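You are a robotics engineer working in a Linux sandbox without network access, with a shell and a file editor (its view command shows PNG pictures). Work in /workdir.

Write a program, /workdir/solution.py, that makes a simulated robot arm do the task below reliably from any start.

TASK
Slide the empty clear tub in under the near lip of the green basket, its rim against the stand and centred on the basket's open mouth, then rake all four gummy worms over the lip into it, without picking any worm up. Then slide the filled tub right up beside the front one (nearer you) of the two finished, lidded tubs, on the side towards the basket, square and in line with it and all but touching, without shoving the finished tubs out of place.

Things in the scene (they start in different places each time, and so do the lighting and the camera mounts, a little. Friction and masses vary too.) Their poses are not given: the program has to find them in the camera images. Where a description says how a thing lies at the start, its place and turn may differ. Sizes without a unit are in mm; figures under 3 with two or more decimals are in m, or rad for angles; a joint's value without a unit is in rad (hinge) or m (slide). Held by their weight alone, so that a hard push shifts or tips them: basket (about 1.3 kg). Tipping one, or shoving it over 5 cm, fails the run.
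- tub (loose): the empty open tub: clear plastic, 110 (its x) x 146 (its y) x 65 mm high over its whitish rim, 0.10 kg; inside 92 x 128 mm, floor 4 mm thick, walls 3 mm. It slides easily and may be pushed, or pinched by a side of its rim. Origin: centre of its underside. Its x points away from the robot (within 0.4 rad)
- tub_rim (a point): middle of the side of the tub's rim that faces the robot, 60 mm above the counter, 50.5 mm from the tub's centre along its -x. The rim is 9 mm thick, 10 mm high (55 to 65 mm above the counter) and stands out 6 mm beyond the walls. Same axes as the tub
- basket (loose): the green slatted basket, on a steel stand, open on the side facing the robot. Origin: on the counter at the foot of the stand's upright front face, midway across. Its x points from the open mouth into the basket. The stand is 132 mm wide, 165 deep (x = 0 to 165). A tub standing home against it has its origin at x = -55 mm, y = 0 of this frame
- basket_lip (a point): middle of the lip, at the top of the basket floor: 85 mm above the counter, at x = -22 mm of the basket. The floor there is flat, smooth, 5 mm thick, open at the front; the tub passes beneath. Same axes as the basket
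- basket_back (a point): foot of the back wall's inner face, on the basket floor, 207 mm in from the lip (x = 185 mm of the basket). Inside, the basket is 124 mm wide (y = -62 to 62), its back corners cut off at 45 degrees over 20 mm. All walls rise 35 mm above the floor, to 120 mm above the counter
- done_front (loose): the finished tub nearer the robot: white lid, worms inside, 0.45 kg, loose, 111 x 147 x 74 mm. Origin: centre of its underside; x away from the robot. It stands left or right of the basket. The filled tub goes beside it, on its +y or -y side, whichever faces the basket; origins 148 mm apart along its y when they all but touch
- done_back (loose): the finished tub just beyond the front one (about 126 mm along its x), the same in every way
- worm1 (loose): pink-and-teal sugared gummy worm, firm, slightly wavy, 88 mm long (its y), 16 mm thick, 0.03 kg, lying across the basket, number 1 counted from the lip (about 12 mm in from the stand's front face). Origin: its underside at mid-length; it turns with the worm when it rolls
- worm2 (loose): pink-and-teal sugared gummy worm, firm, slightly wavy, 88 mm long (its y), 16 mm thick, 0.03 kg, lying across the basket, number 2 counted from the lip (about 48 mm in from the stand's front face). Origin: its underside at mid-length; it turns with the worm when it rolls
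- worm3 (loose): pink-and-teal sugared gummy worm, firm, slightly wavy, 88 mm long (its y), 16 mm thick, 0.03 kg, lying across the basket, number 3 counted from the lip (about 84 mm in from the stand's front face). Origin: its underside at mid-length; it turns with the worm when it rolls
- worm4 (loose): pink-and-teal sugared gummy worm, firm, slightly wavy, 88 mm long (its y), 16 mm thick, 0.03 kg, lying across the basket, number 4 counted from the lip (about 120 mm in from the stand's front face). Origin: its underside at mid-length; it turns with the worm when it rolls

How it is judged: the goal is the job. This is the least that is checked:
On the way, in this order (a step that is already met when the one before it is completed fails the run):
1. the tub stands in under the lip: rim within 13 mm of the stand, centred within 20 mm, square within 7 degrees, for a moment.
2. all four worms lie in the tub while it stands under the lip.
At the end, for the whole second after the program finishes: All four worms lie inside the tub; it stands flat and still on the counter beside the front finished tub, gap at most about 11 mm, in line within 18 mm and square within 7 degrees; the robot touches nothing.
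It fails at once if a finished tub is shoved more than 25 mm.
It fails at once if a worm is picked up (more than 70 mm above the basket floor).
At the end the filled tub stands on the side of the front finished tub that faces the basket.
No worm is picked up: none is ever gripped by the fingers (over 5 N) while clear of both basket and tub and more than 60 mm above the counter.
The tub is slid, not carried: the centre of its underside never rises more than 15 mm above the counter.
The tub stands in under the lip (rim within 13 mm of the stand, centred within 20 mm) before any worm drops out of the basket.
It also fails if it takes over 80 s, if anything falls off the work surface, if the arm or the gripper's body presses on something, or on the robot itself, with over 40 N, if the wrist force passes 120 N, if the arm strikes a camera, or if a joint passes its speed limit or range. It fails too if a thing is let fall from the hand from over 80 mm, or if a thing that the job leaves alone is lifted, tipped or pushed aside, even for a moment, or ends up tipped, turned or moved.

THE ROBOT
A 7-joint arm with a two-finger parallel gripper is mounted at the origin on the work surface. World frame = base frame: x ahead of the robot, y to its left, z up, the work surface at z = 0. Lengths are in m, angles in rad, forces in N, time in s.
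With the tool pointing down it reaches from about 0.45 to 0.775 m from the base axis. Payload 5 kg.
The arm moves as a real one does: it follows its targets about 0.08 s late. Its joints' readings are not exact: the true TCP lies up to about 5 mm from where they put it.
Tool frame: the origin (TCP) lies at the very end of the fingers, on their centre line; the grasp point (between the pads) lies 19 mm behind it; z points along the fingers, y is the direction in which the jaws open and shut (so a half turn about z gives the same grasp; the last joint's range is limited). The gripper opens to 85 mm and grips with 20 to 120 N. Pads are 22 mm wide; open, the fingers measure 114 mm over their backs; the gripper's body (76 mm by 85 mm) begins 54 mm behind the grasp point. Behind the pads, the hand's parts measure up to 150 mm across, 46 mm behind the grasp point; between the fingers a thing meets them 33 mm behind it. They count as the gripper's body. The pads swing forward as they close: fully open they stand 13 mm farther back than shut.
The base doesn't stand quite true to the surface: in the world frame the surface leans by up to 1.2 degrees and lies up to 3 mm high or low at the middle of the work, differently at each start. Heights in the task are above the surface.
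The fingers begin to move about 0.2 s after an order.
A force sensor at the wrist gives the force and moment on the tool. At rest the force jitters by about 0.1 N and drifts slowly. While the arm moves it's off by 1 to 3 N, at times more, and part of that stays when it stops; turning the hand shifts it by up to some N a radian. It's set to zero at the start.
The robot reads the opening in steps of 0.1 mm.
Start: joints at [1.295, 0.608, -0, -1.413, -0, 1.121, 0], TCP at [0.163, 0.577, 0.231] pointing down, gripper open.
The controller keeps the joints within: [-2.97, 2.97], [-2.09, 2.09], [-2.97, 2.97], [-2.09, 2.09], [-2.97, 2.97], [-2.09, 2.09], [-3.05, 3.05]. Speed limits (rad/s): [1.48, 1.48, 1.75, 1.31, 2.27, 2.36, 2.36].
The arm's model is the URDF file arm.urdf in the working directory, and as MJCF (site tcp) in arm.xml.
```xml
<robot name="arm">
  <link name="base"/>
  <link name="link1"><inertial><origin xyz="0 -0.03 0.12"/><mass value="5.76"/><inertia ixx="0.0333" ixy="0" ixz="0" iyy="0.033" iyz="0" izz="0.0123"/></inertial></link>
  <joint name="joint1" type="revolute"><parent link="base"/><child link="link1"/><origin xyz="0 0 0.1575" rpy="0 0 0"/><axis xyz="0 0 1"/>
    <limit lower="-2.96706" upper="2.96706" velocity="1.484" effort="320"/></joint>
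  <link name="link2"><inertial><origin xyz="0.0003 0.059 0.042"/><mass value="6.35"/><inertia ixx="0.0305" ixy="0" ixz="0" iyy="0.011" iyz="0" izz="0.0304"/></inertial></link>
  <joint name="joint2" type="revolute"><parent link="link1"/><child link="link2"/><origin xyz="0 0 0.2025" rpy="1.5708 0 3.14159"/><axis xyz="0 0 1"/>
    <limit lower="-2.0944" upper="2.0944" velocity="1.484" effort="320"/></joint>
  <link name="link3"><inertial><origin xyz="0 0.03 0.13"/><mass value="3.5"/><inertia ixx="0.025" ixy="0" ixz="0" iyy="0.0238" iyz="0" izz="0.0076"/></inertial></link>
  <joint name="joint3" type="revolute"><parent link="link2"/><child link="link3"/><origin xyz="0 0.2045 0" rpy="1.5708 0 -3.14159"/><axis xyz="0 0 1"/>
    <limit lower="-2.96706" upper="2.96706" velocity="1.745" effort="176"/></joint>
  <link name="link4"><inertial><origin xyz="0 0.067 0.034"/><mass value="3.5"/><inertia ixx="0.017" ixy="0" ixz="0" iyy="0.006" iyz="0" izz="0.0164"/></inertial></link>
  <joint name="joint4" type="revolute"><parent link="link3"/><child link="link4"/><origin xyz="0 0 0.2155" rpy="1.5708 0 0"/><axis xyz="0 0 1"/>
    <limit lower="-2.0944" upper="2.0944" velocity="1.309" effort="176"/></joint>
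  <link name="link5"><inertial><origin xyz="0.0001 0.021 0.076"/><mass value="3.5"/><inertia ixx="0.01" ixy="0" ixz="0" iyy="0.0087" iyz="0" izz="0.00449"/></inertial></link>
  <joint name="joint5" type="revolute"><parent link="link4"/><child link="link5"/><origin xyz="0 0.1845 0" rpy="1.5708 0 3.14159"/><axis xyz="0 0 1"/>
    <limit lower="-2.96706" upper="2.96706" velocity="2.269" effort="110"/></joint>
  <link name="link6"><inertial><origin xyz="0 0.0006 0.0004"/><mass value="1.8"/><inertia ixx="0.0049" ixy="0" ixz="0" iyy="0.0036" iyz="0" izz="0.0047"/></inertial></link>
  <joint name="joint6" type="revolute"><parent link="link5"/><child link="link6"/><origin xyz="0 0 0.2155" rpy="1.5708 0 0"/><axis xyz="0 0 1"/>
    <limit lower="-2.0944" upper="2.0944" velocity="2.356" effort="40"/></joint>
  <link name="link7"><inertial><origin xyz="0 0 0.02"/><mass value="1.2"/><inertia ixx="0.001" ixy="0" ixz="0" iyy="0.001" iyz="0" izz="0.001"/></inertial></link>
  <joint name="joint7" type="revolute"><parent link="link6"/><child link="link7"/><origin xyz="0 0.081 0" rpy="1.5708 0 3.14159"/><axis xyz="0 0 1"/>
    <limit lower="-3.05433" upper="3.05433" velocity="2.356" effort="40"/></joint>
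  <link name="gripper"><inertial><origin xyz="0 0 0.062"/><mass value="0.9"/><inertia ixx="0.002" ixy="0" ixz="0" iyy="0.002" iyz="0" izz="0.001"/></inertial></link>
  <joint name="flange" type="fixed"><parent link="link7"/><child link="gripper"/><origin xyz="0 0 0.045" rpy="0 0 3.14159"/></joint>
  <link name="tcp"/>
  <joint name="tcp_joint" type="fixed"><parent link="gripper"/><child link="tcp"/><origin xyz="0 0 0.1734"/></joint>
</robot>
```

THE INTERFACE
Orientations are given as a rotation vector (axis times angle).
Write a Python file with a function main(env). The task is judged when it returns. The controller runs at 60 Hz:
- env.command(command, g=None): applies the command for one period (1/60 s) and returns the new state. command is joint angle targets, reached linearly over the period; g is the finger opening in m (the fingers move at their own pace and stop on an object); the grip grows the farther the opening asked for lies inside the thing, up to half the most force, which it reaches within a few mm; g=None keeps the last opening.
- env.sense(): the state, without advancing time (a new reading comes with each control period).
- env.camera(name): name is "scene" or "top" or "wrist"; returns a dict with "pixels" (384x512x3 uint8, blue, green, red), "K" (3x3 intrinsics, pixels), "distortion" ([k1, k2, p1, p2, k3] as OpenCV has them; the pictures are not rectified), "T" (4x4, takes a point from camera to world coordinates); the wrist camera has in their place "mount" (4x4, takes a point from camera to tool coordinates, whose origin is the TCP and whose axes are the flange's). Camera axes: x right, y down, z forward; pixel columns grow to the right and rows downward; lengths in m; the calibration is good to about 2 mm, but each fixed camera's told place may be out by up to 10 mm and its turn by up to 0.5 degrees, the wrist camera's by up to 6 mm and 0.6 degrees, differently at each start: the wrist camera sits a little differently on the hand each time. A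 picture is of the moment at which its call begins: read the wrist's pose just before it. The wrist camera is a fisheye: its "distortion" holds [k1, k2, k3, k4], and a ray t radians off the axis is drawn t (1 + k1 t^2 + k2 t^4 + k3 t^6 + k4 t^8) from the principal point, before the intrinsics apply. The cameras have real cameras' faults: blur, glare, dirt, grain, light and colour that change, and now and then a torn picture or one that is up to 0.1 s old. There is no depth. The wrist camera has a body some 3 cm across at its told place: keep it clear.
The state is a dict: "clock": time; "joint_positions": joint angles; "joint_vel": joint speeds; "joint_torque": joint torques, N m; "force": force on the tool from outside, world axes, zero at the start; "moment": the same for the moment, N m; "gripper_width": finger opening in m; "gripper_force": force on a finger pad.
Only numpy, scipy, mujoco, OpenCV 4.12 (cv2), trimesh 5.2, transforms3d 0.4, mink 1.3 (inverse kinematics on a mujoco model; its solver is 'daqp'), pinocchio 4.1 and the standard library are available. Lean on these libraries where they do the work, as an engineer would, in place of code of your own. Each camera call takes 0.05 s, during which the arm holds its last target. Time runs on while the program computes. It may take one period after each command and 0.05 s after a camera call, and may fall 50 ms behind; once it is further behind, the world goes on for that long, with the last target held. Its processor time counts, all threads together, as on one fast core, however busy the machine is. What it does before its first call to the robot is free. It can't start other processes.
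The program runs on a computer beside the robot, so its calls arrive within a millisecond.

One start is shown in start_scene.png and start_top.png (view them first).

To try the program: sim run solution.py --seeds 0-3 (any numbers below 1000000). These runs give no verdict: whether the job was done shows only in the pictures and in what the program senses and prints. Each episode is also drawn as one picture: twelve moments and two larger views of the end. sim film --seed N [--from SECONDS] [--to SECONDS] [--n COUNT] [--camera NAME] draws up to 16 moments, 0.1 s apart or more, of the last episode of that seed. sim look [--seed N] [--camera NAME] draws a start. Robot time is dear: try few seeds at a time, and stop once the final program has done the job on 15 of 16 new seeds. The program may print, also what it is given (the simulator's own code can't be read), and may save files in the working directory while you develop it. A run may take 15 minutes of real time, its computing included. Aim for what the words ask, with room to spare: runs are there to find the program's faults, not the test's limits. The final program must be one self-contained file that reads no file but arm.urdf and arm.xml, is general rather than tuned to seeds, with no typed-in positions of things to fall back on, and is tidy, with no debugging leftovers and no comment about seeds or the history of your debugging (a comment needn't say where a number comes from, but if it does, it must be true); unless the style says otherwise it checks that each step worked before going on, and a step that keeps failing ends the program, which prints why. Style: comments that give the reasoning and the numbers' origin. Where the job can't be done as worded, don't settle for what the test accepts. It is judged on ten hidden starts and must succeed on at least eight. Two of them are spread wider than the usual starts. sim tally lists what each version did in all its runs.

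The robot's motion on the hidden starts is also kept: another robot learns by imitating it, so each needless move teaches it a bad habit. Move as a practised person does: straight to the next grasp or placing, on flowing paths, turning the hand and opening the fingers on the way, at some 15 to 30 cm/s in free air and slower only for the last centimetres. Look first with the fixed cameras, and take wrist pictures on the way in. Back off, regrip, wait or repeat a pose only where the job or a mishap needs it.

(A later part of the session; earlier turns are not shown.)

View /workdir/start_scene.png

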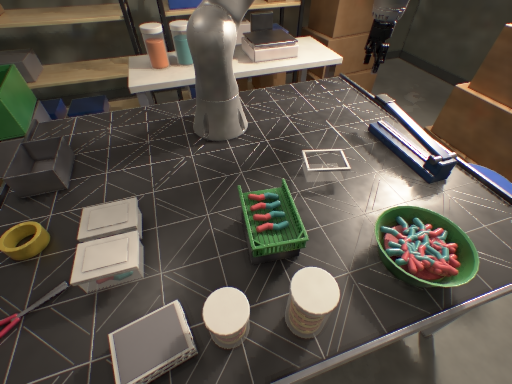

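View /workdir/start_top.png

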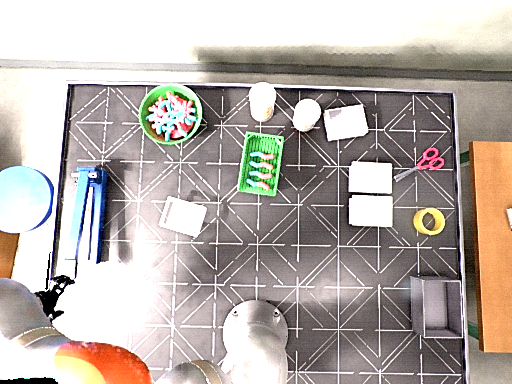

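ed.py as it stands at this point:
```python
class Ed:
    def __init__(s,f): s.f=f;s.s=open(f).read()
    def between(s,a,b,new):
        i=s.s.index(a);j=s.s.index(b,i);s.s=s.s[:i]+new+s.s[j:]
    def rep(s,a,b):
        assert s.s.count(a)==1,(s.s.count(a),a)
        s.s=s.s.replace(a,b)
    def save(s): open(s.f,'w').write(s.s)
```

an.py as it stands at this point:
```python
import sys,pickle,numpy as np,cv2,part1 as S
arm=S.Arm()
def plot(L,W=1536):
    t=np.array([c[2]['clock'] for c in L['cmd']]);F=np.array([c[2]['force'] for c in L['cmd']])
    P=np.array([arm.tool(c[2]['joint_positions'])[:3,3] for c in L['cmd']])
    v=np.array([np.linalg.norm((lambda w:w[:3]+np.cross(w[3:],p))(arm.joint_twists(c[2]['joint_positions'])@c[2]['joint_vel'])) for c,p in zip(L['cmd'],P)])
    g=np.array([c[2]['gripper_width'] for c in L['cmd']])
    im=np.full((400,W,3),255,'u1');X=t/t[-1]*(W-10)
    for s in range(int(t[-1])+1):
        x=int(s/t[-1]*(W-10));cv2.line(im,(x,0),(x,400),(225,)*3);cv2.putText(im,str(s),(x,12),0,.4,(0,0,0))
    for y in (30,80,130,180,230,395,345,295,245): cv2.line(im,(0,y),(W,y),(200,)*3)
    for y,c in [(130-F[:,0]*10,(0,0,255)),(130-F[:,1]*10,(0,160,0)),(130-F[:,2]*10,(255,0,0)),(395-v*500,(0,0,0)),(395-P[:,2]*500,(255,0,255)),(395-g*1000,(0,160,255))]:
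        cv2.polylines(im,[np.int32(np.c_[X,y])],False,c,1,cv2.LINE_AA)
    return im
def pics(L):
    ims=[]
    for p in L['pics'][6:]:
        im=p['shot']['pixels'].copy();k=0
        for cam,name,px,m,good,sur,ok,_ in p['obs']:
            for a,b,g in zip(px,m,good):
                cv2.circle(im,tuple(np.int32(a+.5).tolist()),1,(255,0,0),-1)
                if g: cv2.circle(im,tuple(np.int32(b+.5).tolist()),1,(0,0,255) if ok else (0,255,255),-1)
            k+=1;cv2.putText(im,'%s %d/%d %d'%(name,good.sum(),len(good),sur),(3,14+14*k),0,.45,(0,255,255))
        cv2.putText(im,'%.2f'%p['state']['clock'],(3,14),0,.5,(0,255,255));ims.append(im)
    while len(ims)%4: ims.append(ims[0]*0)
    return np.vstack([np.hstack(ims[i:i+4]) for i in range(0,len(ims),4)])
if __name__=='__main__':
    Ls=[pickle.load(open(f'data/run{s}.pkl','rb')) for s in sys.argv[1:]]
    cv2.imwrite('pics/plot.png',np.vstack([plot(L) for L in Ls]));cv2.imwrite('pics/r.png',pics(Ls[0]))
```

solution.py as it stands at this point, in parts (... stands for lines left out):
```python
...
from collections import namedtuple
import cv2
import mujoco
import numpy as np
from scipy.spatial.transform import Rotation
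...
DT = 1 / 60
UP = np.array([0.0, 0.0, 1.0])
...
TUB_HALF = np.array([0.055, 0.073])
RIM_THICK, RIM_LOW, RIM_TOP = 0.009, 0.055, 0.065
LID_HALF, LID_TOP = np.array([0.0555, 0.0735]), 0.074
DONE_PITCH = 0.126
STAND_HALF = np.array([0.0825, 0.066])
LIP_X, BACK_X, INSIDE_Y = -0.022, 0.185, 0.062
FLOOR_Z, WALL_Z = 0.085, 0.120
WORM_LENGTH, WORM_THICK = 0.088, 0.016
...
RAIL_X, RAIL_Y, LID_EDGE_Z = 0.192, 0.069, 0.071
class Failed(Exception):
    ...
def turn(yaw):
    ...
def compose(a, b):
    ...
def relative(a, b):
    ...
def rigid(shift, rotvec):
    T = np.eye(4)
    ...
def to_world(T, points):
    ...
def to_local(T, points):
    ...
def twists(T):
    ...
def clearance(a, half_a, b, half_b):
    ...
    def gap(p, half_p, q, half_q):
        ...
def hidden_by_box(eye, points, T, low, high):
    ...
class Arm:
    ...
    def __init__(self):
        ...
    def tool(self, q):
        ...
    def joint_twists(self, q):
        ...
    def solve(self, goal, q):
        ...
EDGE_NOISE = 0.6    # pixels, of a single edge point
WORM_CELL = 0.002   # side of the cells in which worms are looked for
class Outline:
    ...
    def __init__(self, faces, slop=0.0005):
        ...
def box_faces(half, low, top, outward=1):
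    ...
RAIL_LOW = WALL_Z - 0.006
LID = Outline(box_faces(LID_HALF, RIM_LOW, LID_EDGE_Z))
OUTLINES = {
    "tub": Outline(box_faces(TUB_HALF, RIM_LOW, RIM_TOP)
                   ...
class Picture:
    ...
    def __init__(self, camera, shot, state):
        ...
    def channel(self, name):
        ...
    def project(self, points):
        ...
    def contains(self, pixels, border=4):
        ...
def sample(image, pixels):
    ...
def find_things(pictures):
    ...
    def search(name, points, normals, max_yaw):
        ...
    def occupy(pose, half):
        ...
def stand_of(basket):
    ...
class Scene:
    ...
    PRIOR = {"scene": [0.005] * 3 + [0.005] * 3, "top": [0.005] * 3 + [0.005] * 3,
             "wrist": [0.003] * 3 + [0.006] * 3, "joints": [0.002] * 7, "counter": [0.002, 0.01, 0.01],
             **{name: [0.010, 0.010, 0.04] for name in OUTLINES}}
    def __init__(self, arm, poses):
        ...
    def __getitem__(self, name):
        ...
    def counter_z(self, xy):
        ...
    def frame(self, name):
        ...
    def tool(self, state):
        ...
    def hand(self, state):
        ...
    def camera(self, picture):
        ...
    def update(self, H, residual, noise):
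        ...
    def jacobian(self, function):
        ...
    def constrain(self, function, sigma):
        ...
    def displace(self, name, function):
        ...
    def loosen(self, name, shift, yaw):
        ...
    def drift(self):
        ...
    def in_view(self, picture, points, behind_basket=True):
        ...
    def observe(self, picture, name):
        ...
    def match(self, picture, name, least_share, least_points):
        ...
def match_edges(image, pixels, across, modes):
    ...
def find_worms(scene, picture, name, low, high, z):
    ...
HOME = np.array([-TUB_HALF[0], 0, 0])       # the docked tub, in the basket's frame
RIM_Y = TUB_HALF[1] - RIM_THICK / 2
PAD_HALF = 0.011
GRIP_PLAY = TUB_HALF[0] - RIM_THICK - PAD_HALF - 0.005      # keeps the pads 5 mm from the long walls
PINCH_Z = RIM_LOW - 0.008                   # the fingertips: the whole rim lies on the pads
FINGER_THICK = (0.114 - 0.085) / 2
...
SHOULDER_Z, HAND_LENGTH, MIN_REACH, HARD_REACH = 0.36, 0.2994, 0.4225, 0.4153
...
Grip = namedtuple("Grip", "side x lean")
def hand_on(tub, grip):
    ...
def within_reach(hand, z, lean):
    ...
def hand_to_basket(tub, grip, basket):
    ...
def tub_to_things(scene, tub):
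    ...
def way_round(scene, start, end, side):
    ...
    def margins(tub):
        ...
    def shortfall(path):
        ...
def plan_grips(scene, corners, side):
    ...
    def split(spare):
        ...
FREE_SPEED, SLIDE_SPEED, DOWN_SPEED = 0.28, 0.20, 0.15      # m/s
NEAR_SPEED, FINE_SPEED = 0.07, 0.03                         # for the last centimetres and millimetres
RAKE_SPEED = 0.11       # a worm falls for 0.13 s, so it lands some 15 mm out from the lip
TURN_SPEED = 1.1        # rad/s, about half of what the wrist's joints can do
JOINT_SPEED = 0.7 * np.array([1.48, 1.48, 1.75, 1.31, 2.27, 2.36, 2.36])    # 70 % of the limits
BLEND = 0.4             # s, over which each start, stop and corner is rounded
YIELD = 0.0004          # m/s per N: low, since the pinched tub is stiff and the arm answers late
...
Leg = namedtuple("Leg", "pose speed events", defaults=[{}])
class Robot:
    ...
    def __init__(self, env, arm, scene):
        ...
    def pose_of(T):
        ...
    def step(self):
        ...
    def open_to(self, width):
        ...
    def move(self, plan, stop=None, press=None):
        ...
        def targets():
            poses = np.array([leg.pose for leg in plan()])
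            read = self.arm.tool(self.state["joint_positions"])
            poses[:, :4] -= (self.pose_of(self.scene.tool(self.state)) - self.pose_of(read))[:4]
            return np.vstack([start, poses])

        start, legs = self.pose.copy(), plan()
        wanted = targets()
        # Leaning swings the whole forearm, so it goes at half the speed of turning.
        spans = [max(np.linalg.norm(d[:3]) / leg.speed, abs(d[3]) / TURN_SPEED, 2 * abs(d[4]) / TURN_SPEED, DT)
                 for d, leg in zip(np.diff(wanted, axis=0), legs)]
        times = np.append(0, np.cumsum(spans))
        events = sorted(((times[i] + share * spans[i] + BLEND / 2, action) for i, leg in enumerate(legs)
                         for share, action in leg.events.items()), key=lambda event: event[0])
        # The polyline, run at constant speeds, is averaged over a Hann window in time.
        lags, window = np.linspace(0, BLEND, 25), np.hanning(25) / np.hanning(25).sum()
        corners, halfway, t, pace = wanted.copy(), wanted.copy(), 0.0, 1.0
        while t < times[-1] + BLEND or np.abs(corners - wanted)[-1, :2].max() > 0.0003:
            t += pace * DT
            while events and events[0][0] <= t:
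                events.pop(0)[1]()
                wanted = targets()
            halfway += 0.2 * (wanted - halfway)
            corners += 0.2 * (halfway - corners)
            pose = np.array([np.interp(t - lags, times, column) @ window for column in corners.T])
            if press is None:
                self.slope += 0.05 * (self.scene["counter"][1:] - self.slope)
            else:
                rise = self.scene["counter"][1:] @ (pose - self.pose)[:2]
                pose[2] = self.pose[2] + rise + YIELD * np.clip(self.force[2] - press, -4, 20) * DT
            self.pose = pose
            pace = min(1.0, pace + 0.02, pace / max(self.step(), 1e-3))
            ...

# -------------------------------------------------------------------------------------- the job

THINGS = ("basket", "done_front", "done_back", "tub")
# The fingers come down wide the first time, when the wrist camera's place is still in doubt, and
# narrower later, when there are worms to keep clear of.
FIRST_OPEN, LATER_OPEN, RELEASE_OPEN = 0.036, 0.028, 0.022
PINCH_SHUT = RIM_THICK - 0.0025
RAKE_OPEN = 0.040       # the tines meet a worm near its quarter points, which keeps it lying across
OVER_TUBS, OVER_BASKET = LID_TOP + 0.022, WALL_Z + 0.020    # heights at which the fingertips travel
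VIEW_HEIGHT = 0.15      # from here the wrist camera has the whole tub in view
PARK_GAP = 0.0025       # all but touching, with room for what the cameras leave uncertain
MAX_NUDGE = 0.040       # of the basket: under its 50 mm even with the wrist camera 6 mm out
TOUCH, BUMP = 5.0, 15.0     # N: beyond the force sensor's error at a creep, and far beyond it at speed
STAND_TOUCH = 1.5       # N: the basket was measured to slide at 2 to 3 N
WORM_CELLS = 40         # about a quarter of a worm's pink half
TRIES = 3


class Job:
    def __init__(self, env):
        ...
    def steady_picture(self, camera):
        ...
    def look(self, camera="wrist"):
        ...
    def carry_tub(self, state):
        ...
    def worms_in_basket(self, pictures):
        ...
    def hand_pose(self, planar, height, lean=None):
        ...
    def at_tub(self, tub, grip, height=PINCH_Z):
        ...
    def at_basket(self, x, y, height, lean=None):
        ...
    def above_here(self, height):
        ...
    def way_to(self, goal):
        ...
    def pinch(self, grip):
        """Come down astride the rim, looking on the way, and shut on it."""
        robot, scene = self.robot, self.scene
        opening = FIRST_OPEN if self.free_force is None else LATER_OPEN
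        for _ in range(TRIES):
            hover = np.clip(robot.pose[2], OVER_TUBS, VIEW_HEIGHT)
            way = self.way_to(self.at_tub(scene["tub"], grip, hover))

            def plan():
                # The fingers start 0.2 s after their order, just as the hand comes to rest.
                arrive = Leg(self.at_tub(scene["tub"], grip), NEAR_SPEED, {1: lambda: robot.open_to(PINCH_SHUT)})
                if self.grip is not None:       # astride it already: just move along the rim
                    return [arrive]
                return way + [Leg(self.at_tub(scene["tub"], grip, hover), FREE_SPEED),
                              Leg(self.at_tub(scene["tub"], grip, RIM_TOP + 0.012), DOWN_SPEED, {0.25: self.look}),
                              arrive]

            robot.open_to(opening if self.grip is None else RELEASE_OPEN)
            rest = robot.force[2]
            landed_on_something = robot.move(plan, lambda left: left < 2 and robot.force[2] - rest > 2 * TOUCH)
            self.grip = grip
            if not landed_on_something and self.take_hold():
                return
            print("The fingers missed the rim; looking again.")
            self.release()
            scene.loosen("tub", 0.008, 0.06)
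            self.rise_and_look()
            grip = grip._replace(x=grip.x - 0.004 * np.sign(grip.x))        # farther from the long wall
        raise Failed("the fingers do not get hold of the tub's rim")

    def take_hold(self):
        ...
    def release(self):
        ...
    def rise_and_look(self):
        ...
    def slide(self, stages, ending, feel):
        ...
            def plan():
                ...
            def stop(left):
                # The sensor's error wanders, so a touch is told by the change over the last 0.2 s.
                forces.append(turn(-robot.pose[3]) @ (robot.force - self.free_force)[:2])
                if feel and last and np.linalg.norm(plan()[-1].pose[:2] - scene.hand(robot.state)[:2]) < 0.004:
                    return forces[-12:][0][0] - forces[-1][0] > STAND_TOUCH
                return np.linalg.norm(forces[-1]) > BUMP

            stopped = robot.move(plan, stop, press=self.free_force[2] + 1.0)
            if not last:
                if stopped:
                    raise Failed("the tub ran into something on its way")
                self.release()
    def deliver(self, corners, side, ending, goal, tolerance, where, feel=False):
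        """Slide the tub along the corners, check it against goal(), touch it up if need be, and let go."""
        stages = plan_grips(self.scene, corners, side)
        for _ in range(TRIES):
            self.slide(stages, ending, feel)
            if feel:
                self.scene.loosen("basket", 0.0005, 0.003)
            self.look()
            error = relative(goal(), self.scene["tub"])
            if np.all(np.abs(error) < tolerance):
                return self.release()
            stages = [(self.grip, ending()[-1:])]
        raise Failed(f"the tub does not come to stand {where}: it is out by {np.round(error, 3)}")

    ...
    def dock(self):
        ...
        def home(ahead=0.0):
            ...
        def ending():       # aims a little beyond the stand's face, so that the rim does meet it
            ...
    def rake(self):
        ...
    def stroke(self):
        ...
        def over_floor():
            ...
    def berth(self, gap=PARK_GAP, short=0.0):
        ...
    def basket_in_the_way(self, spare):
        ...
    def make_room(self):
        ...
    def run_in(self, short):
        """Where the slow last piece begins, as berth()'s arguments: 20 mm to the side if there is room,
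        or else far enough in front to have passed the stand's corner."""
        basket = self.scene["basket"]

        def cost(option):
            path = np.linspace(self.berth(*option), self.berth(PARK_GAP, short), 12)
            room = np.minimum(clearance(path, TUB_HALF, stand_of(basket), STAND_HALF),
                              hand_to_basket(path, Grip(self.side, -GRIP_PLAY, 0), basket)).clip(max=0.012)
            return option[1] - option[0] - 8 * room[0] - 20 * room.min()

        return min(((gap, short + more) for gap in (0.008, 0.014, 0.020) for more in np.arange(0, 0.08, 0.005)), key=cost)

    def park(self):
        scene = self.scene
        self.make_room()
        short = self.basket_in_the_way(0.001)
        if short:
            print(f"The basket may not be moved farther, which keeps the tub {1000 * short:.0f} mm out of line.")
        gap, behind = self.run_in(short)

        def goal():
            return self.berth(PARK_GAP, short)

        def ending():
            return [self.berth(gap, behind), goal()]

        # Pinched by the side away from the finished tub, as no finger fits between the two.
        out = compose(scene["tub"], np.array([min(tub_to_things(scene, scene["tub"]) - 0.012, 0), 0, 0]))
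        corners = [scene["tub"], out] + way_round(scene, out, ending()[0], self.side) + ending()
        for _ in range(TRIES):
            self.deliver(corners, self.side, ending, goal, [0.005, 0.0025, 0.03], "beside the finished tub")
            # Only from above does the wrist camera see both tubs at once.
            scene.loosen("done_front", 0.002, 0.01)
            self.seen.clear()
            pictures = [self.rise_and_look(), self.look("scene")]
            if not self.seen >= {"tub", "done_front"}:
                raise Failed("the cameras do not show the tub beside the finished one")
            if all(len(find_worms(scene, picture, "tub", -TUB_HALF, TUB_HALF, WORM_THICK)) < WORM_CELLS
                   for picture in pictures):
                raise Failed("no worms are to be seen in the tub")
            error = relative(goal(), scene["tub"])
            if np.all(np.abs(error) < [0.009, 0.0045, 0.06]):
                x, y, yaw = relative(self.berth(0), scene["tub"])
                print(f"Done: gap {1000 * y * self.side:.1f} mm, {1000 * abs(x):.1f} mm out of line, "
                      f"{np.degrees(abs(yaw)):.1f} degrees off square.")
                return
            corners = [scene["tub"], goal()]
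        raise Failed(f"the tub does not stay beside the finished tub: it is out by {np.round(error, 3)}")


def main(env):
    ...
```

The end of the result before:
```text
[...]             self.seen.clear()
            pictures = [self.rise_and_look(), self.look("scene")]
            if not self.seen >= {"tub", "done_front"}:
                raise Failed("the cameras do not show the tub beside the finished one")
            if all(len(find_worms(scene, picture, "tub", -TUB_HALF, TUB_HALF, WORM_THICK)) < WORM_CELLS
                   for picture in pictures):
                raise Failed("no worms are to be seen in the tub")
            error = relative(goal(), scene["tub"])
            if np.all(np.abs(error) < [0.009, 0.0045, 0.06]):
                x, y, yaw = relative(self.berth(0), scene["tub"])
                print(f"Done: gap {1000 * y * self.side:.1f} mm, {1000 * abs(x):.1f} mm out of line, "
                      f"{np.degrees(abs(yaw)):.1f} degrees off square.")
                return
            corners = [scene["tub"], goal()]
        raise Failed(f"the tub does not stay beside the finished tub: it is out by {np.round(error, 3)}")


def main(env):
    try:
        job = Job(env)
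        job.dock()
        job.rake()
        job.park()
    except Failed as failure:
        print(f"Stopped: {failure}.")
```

```bash
cd /workdir; python - <<'E'
from ed import Ed
e=Ed('part2.py')
e.rep("# N: the basket was measured to slide at 2 to 3 N","# N: half the force at which the basket was measured to slide")
e.rep("PINCH_SHUT = RIM_THICK - 0.0025\n","PINCH_SHUT = RIM_THICK - 0.0025     # firm enough that the tub cannot swivel between the pads\n")
e.rep('''        return min(((gap, short + more) for gap in (0.008, 0.014, 0.020) for more in np.arange(0, 0.08, 0.005)), key=cost)''','''        options = [(gap, short + more) for gap in (0.008, 0.014, 0.020) for more in np.arange(0, 0.08, 0.005)]
        return min(options, key=cost)''')
e.rep('''        raise Failed(f"the tub does not come to stand''','''        self.release()
        raise Failed(f"the tub does not come to stand''')
e.rep('''        # Pinched by the side away from the finished tub, as no finger fits between the two.
''','''        # The tub first comes 12 mm off the stand, so as not to scrape along it. It is pinched by the
        # side away from the finished tub, as no finger fits between the two.
''')
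e.rep('''            pace = min(1.0''','''            # The path's clock slows while a joint would otherwise go too fast.
            pace = min(1.0''')
e.save()
import pickle,numpy as np
for s,t in ((0,8.82),(2,9.21),(5,11.05),(11,11.62),(22,11.76),(38,11.25)):
    L=pickle.load(open(f'data/run{s}.pkl','rb'));print(s,round(max(c[2]['gripper_force'] for c in L['cmd'] if t+.35<c[2]['clock']<t+2.1),2))
E
cat part1.py part2.py | grep -v "DBG(" > solution.py; grep -n -i "DBG\|seed\|pickle" solution.py
cat > sheet.py <<'E'
import sys,glob,cv2,numpy as np,os
T=[]
for s in sys.argv[1:]:
    im=cv2.imread(max(glob.glob(f'pics/film_*_{s}.png'),key=os.path.getmtime));w=cv2.resize(im[720:1000,40:560],None,fx=1.45,fy=1.45,interpolation=cv2.INTER_CUBIC)
    cv2.putText(w,s,(5,25),0,.9,(0,255,255),2);T.append(w)
cv2.imwrite('pics/sheet.png',np.vstack([np.hstack(T[i:i+2]) for i in range(0,len(T),2)]))
E
sim run solution.py --seeds 1000-1007 --film | sed 's/(forces smoothed.*limit)//' | tee f1.txt; python sheet.py $(seq 1000 1007)
```

View /workdir/pics/sheet.png

```text
0 0.16
2 0.2
5 0.29
11 0.2
22 0.26
38 0.22
seed 1000: ran (18.2 s, 0.23 s of it while the program computed)
  peaks : {'wrist_N': 16.46, 'joint_speed': 0.71}
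  printed:
    Done: gap 3.4 mm, 0.8 mm out of line, 0.5 degrees off square.
seed 1001: ran (17.66 s, 0.24 s of it while the program computed)
  peaks : {'wrist_N': 14.72, 'joint_speed': 0.71}
  printed:
    Done: gap 3.6 mm, 2.2 mm out of line, 0.1 degrees off square.
seed 1002: ran (20.75 s, 0.23 s of it while the program computed)
  peaks : {'wrist_N': 16.44, 'joint_speed': 0.67}
  printed:
    Done: gap 3.5 mm, 0.6 mm out of line, 0.3 degrees off square.
seed 1003: ran (18.1 s, 0.23 s of it while the program computed)
  peaks : {'wrist_N': 14.39, 'joint_speed': 0.71}
  printed:
    Done: gap 3.0 mm, 1.0 mm out of line, 0.0 degrees off square.
seed 1004: ran (19.73 s, 0.25 s of it while the program computed)
  peaks : {'wrist_N': 17.71, 'joint_speed': 0.71}
  printed:
    Done: gap 4.3 mm, 0.8 mm out of line, 0.1 degrees off square.
seed 1005: ran (19.51 s, 0.26 s of it while the program computed)
  peaks : {'wrist_N': 15.81, 'joint_speed': 0.64}
  printed:
    Done: gap 3.6 mm, 0.3 mm out of line, 0.4 degrees off square.
seed 1006: ran (17.85 s, 0.25 s of it while the program computed)
  peaks : {'wrist_N': 13.57, 'joint_speed': 0.7}
  printed:
    Done: gap 3.9 mm, 0.7 mm out of line, 0.4 degrees off square.
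seed 1007: ran (19.82 s, 0.25 s of it while the program computed)
  peaks : {'wrist_N': 16.0, 'joint_speed': 0.63}
  printed:
    Done: gap 4.0 mm, 0.2 mm out of line, 0.2 degrees off square.
seed 1000 drawn, picture: /workdir/pics/film_67_1000.png
seed 1001 drawn, picture: /workdir/pics/film_67_1001.png
seed 1002 drawn, picture: /workdir/pics/film_67_1002.png
seed 1003 drawn, picture: /workdir/pics/film_67_1003.png
seed 1004 drawn, picture: /workdir/pics/film_67_1004.png
seed 1005 drawn, picture: /workdir/pics/film_67_1005.png
seed 1006 drawn, picture: /workdir/pics/film_67_1006.png
seed 1007 drawn, picture: /workdir/pics/film_67_1007.png
8 run
```

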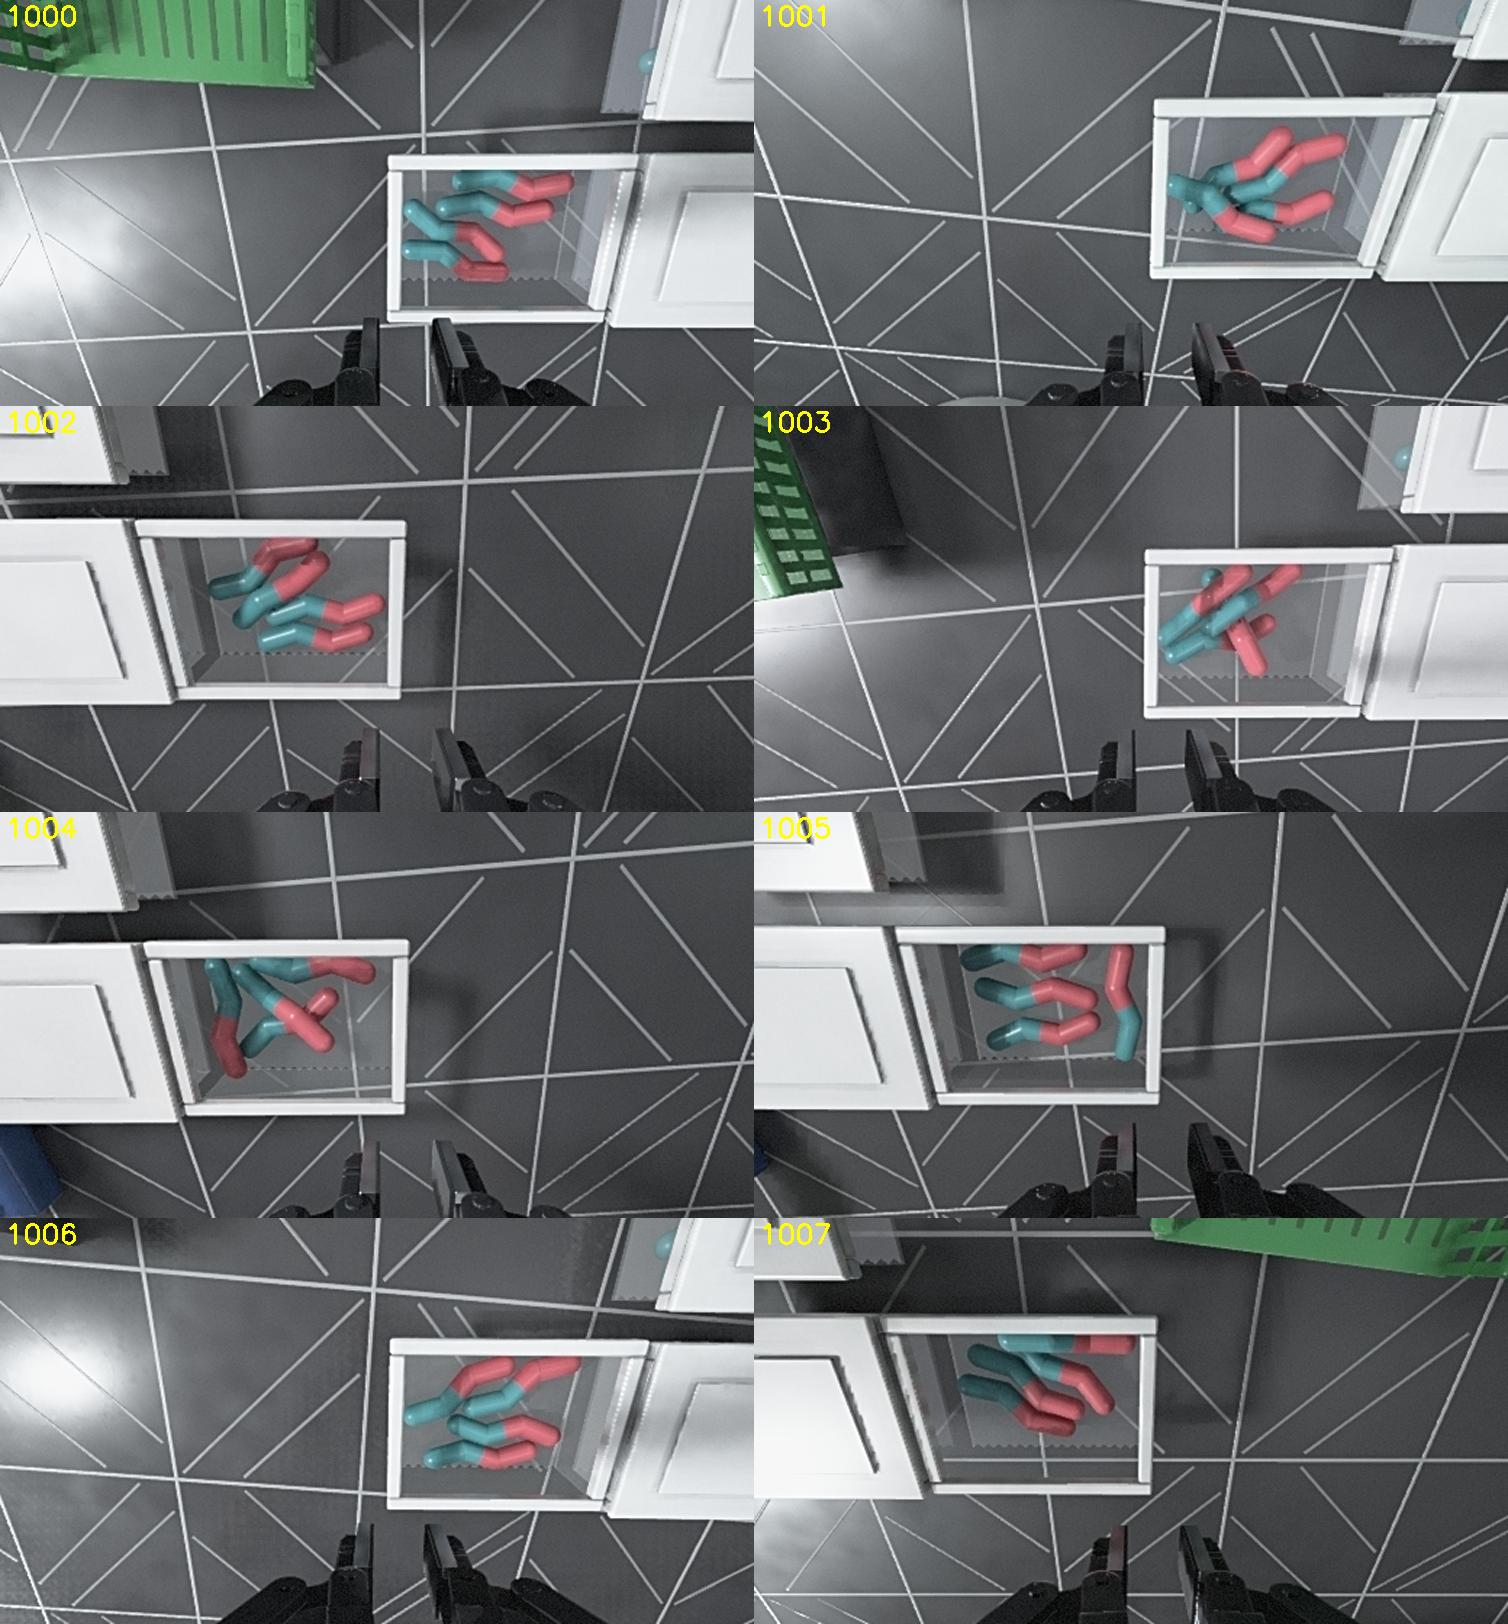

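```bash
cd /workdir; sim run solution.py --seeds 1008-1015 --film | sed 's/(forces smoothed.*limit)//' | grep -v drawn | tee f2.txt; python sheet.py $(seq 1008 1015); python - <<'E'
import glob,cv2,numpy as np
T=[]
for s in range(1000,1016):
    im=cv2.imread(glob.glob(f'/workdir/pics/film_*_{s}.png')[0]);a,b=im[:225,:300],im[450:675,900:1200]
    T.append(np.hstack([b,cv2.convertScaleAbs(cv2.absdiff(a,b),alpha=2)]))
T+= [T[0]*0]*2
cv2.imwrite('/workdir/pics/diff.png',np.vstack([np.hstack(T[i:i+3]) for i in range(0,18,3)]))
E
sim tally solution.py
```

View /workdir/pics/sheet.png

View /workdir/pics/diff.png

```text
seed 1008: ran (20.25 s, 0.23 s of it while the program computed)
  peaks : {'wrist_N': 19.25, 'joint_speed': 0.54}
  printed:
    Done: gap 3.8 mm, 0.0 mm out of line, 0.0 degrees off square.
seed 1009: ran (19.37 s, 0.23 s of it while the program computed)
  peaks : {'wrist_N': 14.68, 'joint_speed': 0.71}
  printed:
    Done: gap 3.0 mm, 1.3 mm out of line, 0.2 degrees off square.
seed 1010: ran (19.81 s, 0.24 s of it while the program computed)
  peaks : {'wrist_N': 14.31, 'joint_speed': 0.71}
  printed:
    Done: gap 3.3 mm, 0.2 mm out of line, 0.2 degrees off square.
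seed 1011: ran (19.1 s, 0.23 s of it while the program computed)
  peaks : {'wrist_N': 15.41, 'joint_speed': 0.71}
  printed:
    Done: gap 3.3 mm, 0.5 mm out of line, 0.0 degrees off square.
seed 1012: ran (20.71 s, 0.24 s of it while the program computed)
  peaks : {'wrist_N': 15.76, 'joint_speed': 0.51}
  printed:
    Done: gap 3.8 mm, 0.2 mm out of line, 0.3 degrees off square.
seed 1013: ran (17.92 s, 0.23 s of it while the program computed)
  peaks : {'wrist_N': 13.41, 'joint_speed': 0.71}
  printed:
    Done: gap 3.4 mm, 0.0 mm out of line, 0.2 degrees off square.
seed 1014: ran (18.98 s, 0.23 s of it while the program computed)
  peaks : {'wrist_N': 13.32, 'joint_speed': 0.71}
  printed:
    Done: gap 3.5 mm, 0.2 mm out of line, 0.0 degrees off square.
seed 1015: ran (17.32 s, 0.23 s of it while the program computed)
  peaks : {'wrist_N': 16.25, 'joint_speed': 0.58}
  printed:
    Done: gap 4.1 mm, 1.6 mm out of line, 0.5 degrees off square.
8 run
version 1, cap.py: 12 runs, on seeds 0-11; peak wrist force 0 N, highest fall 0 mm, largest shift of a thing to be left alone 0 mm
version 2, explore.py: 1 runs, on seeds 2; peak wrist force 2 N, highest fall 0 mm, largest shift of a thing to be left alone 0 mm
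version 3, cap.py: 36 runs, on seeds 12-47; peak wrist force 0 N, highest fall 0 mm, largest shift of a thing to be left alone 0 mm
version 4, dev.py: 1 runs, on seeds 1; peak wrist force 14 N, highest fall 55 mm, largest shift of a thing to be left alone 0 mm
version 5, dev.py: 3 runs, on seeds 2,5,22; peak wrist force 22 N, highest fall 57 mm, largest shift of a thing to be left alone 0 mm
version 6, dev.py: 3 runs, on seeds 0,11,38; peak wrist force 17 N, highest fall 58 mm, largest shift of a thing to be left alone 0 mm
version 7, dev.py: 1 runs, on seeds 30; peak wrist force 88 N, highest fall 53 mm, largest shift of a thing to be left alone 0 mm
version 8, dev.py: 1 runs, on seeds 30; peak wrist force 80 N, highest fall 46 mm, largest shift of a thing to be left alone 0 mm
version 9, dev.py: 1 runs, on seeds 21; peak wrist force 14 N, highest fall 42 mm, largest shift of a thing to be left alone 0 mm
version 10, solution.py as it stands: 16 runs, on seeds 1000-1015; peak wrist force 19 N, highest fall 54 mm, largest shift of a thing to be left alone 0 mm
```

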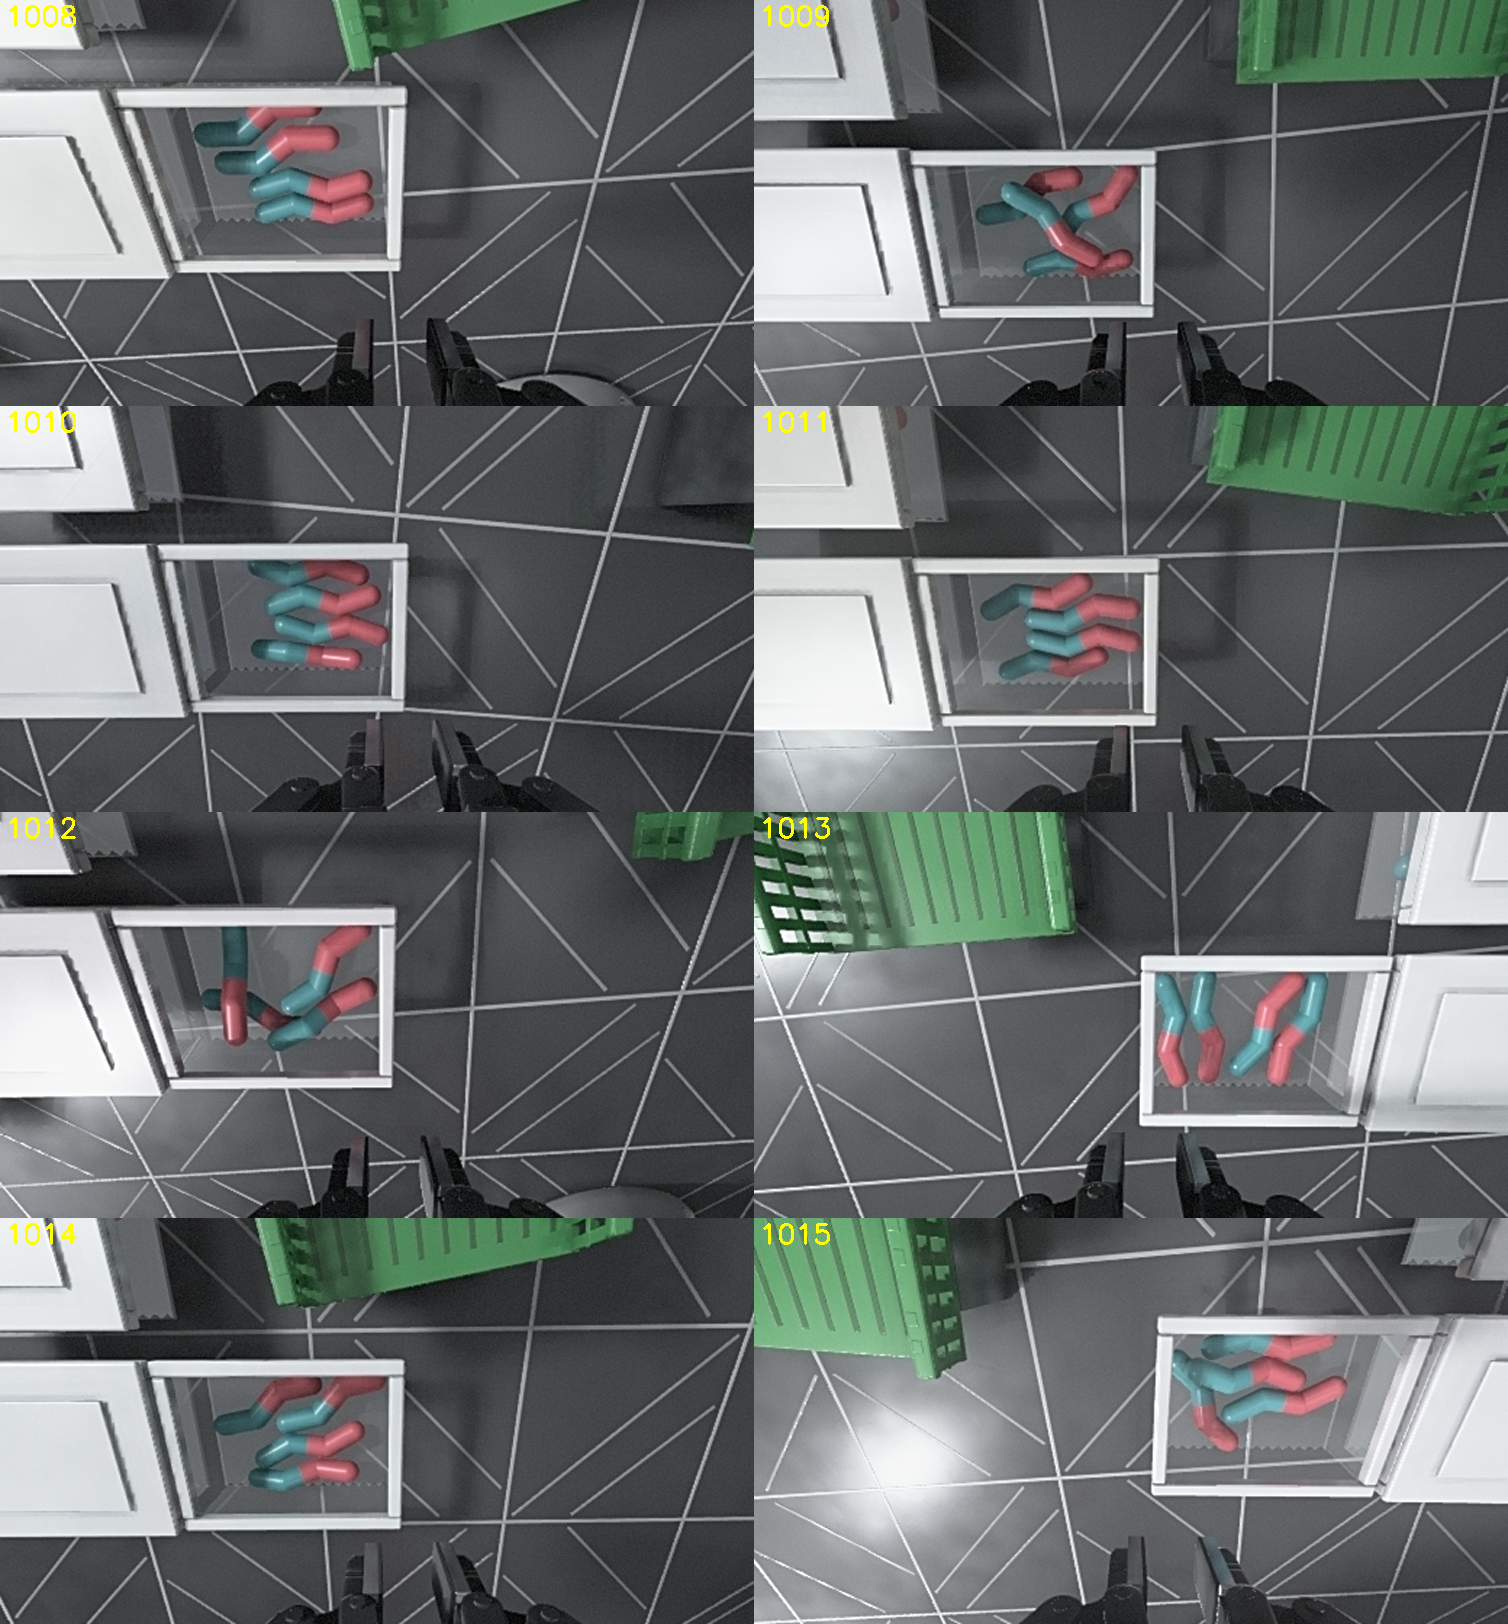

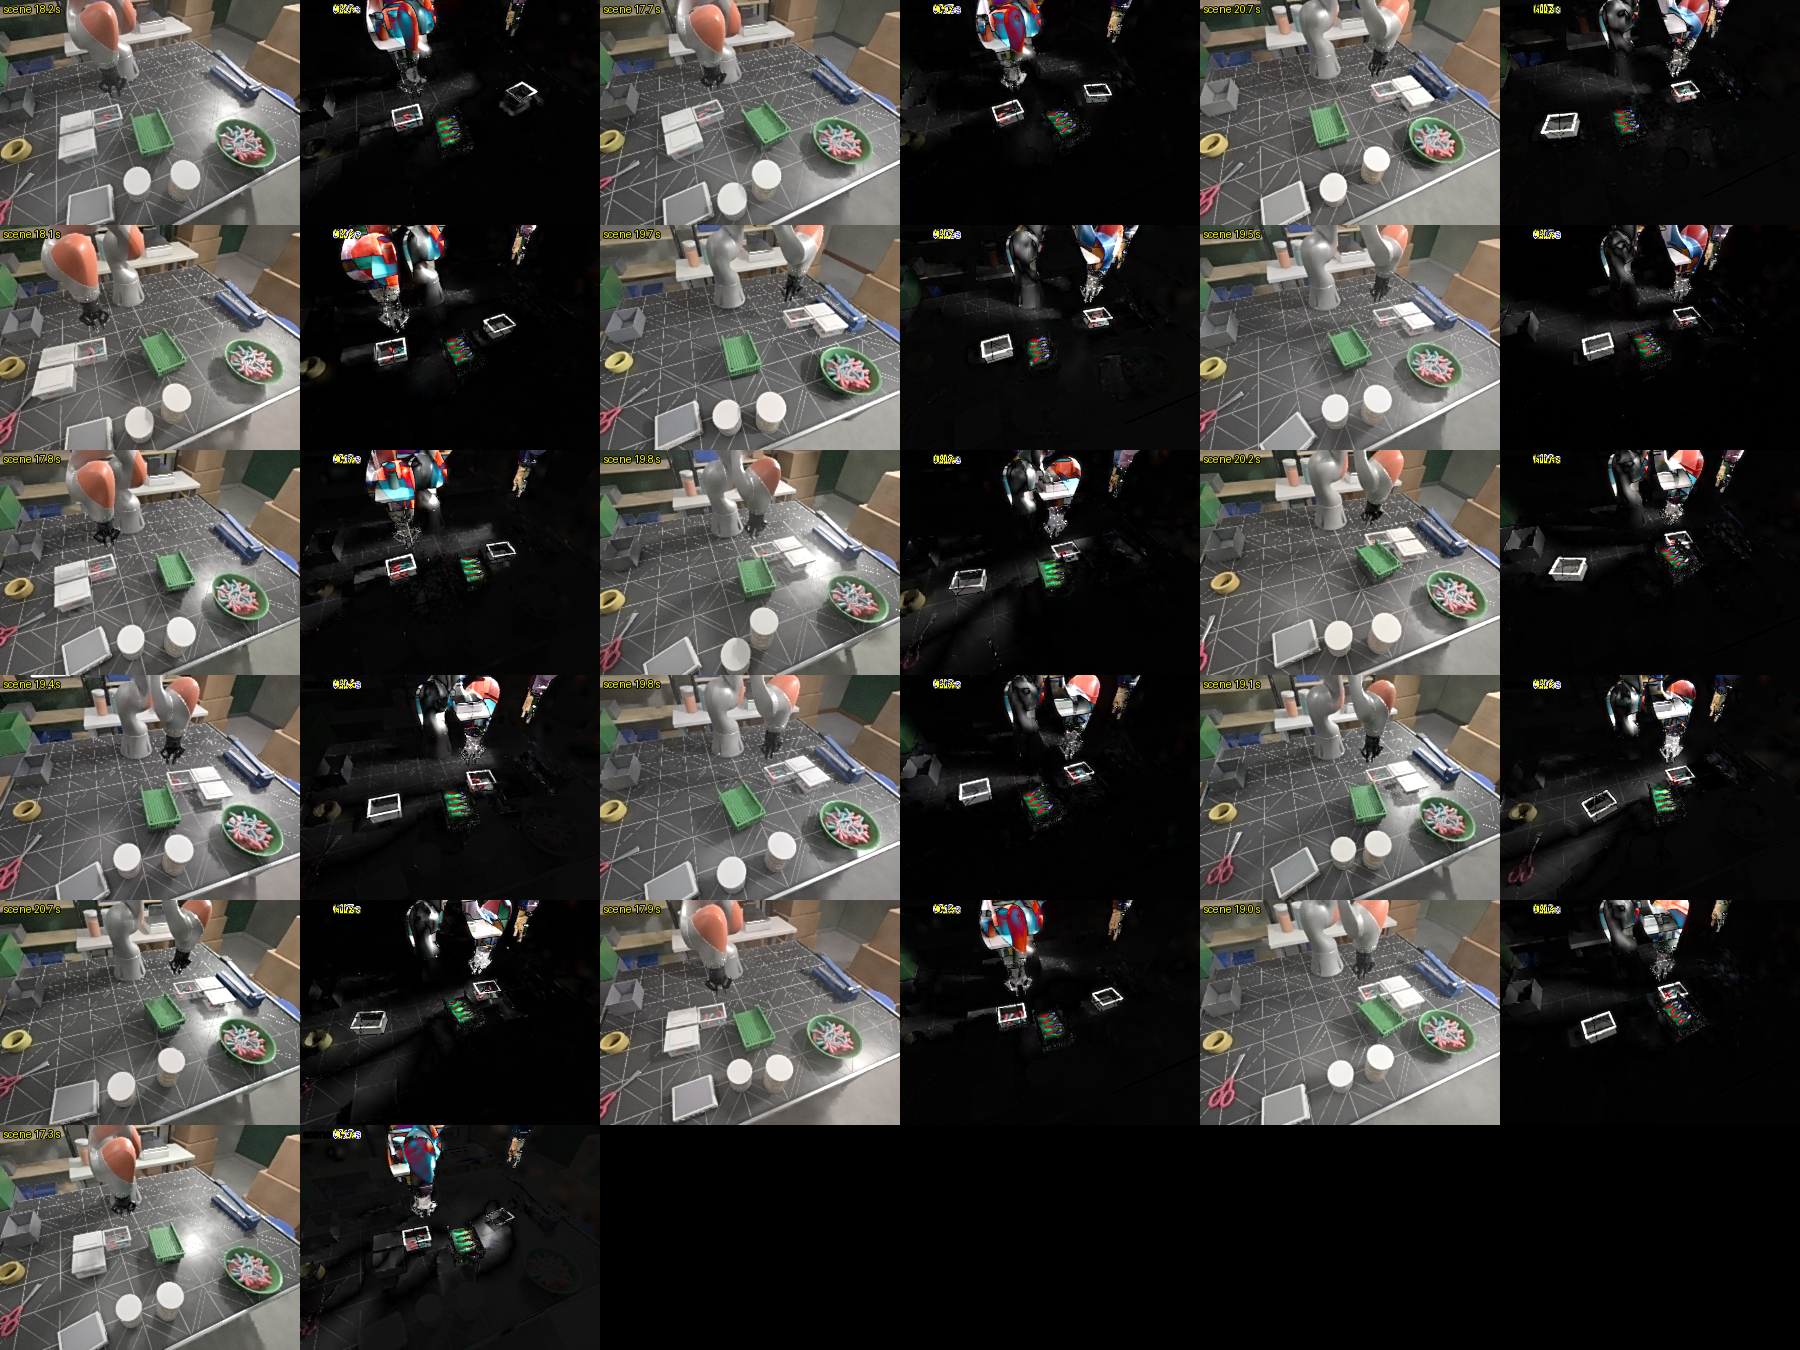

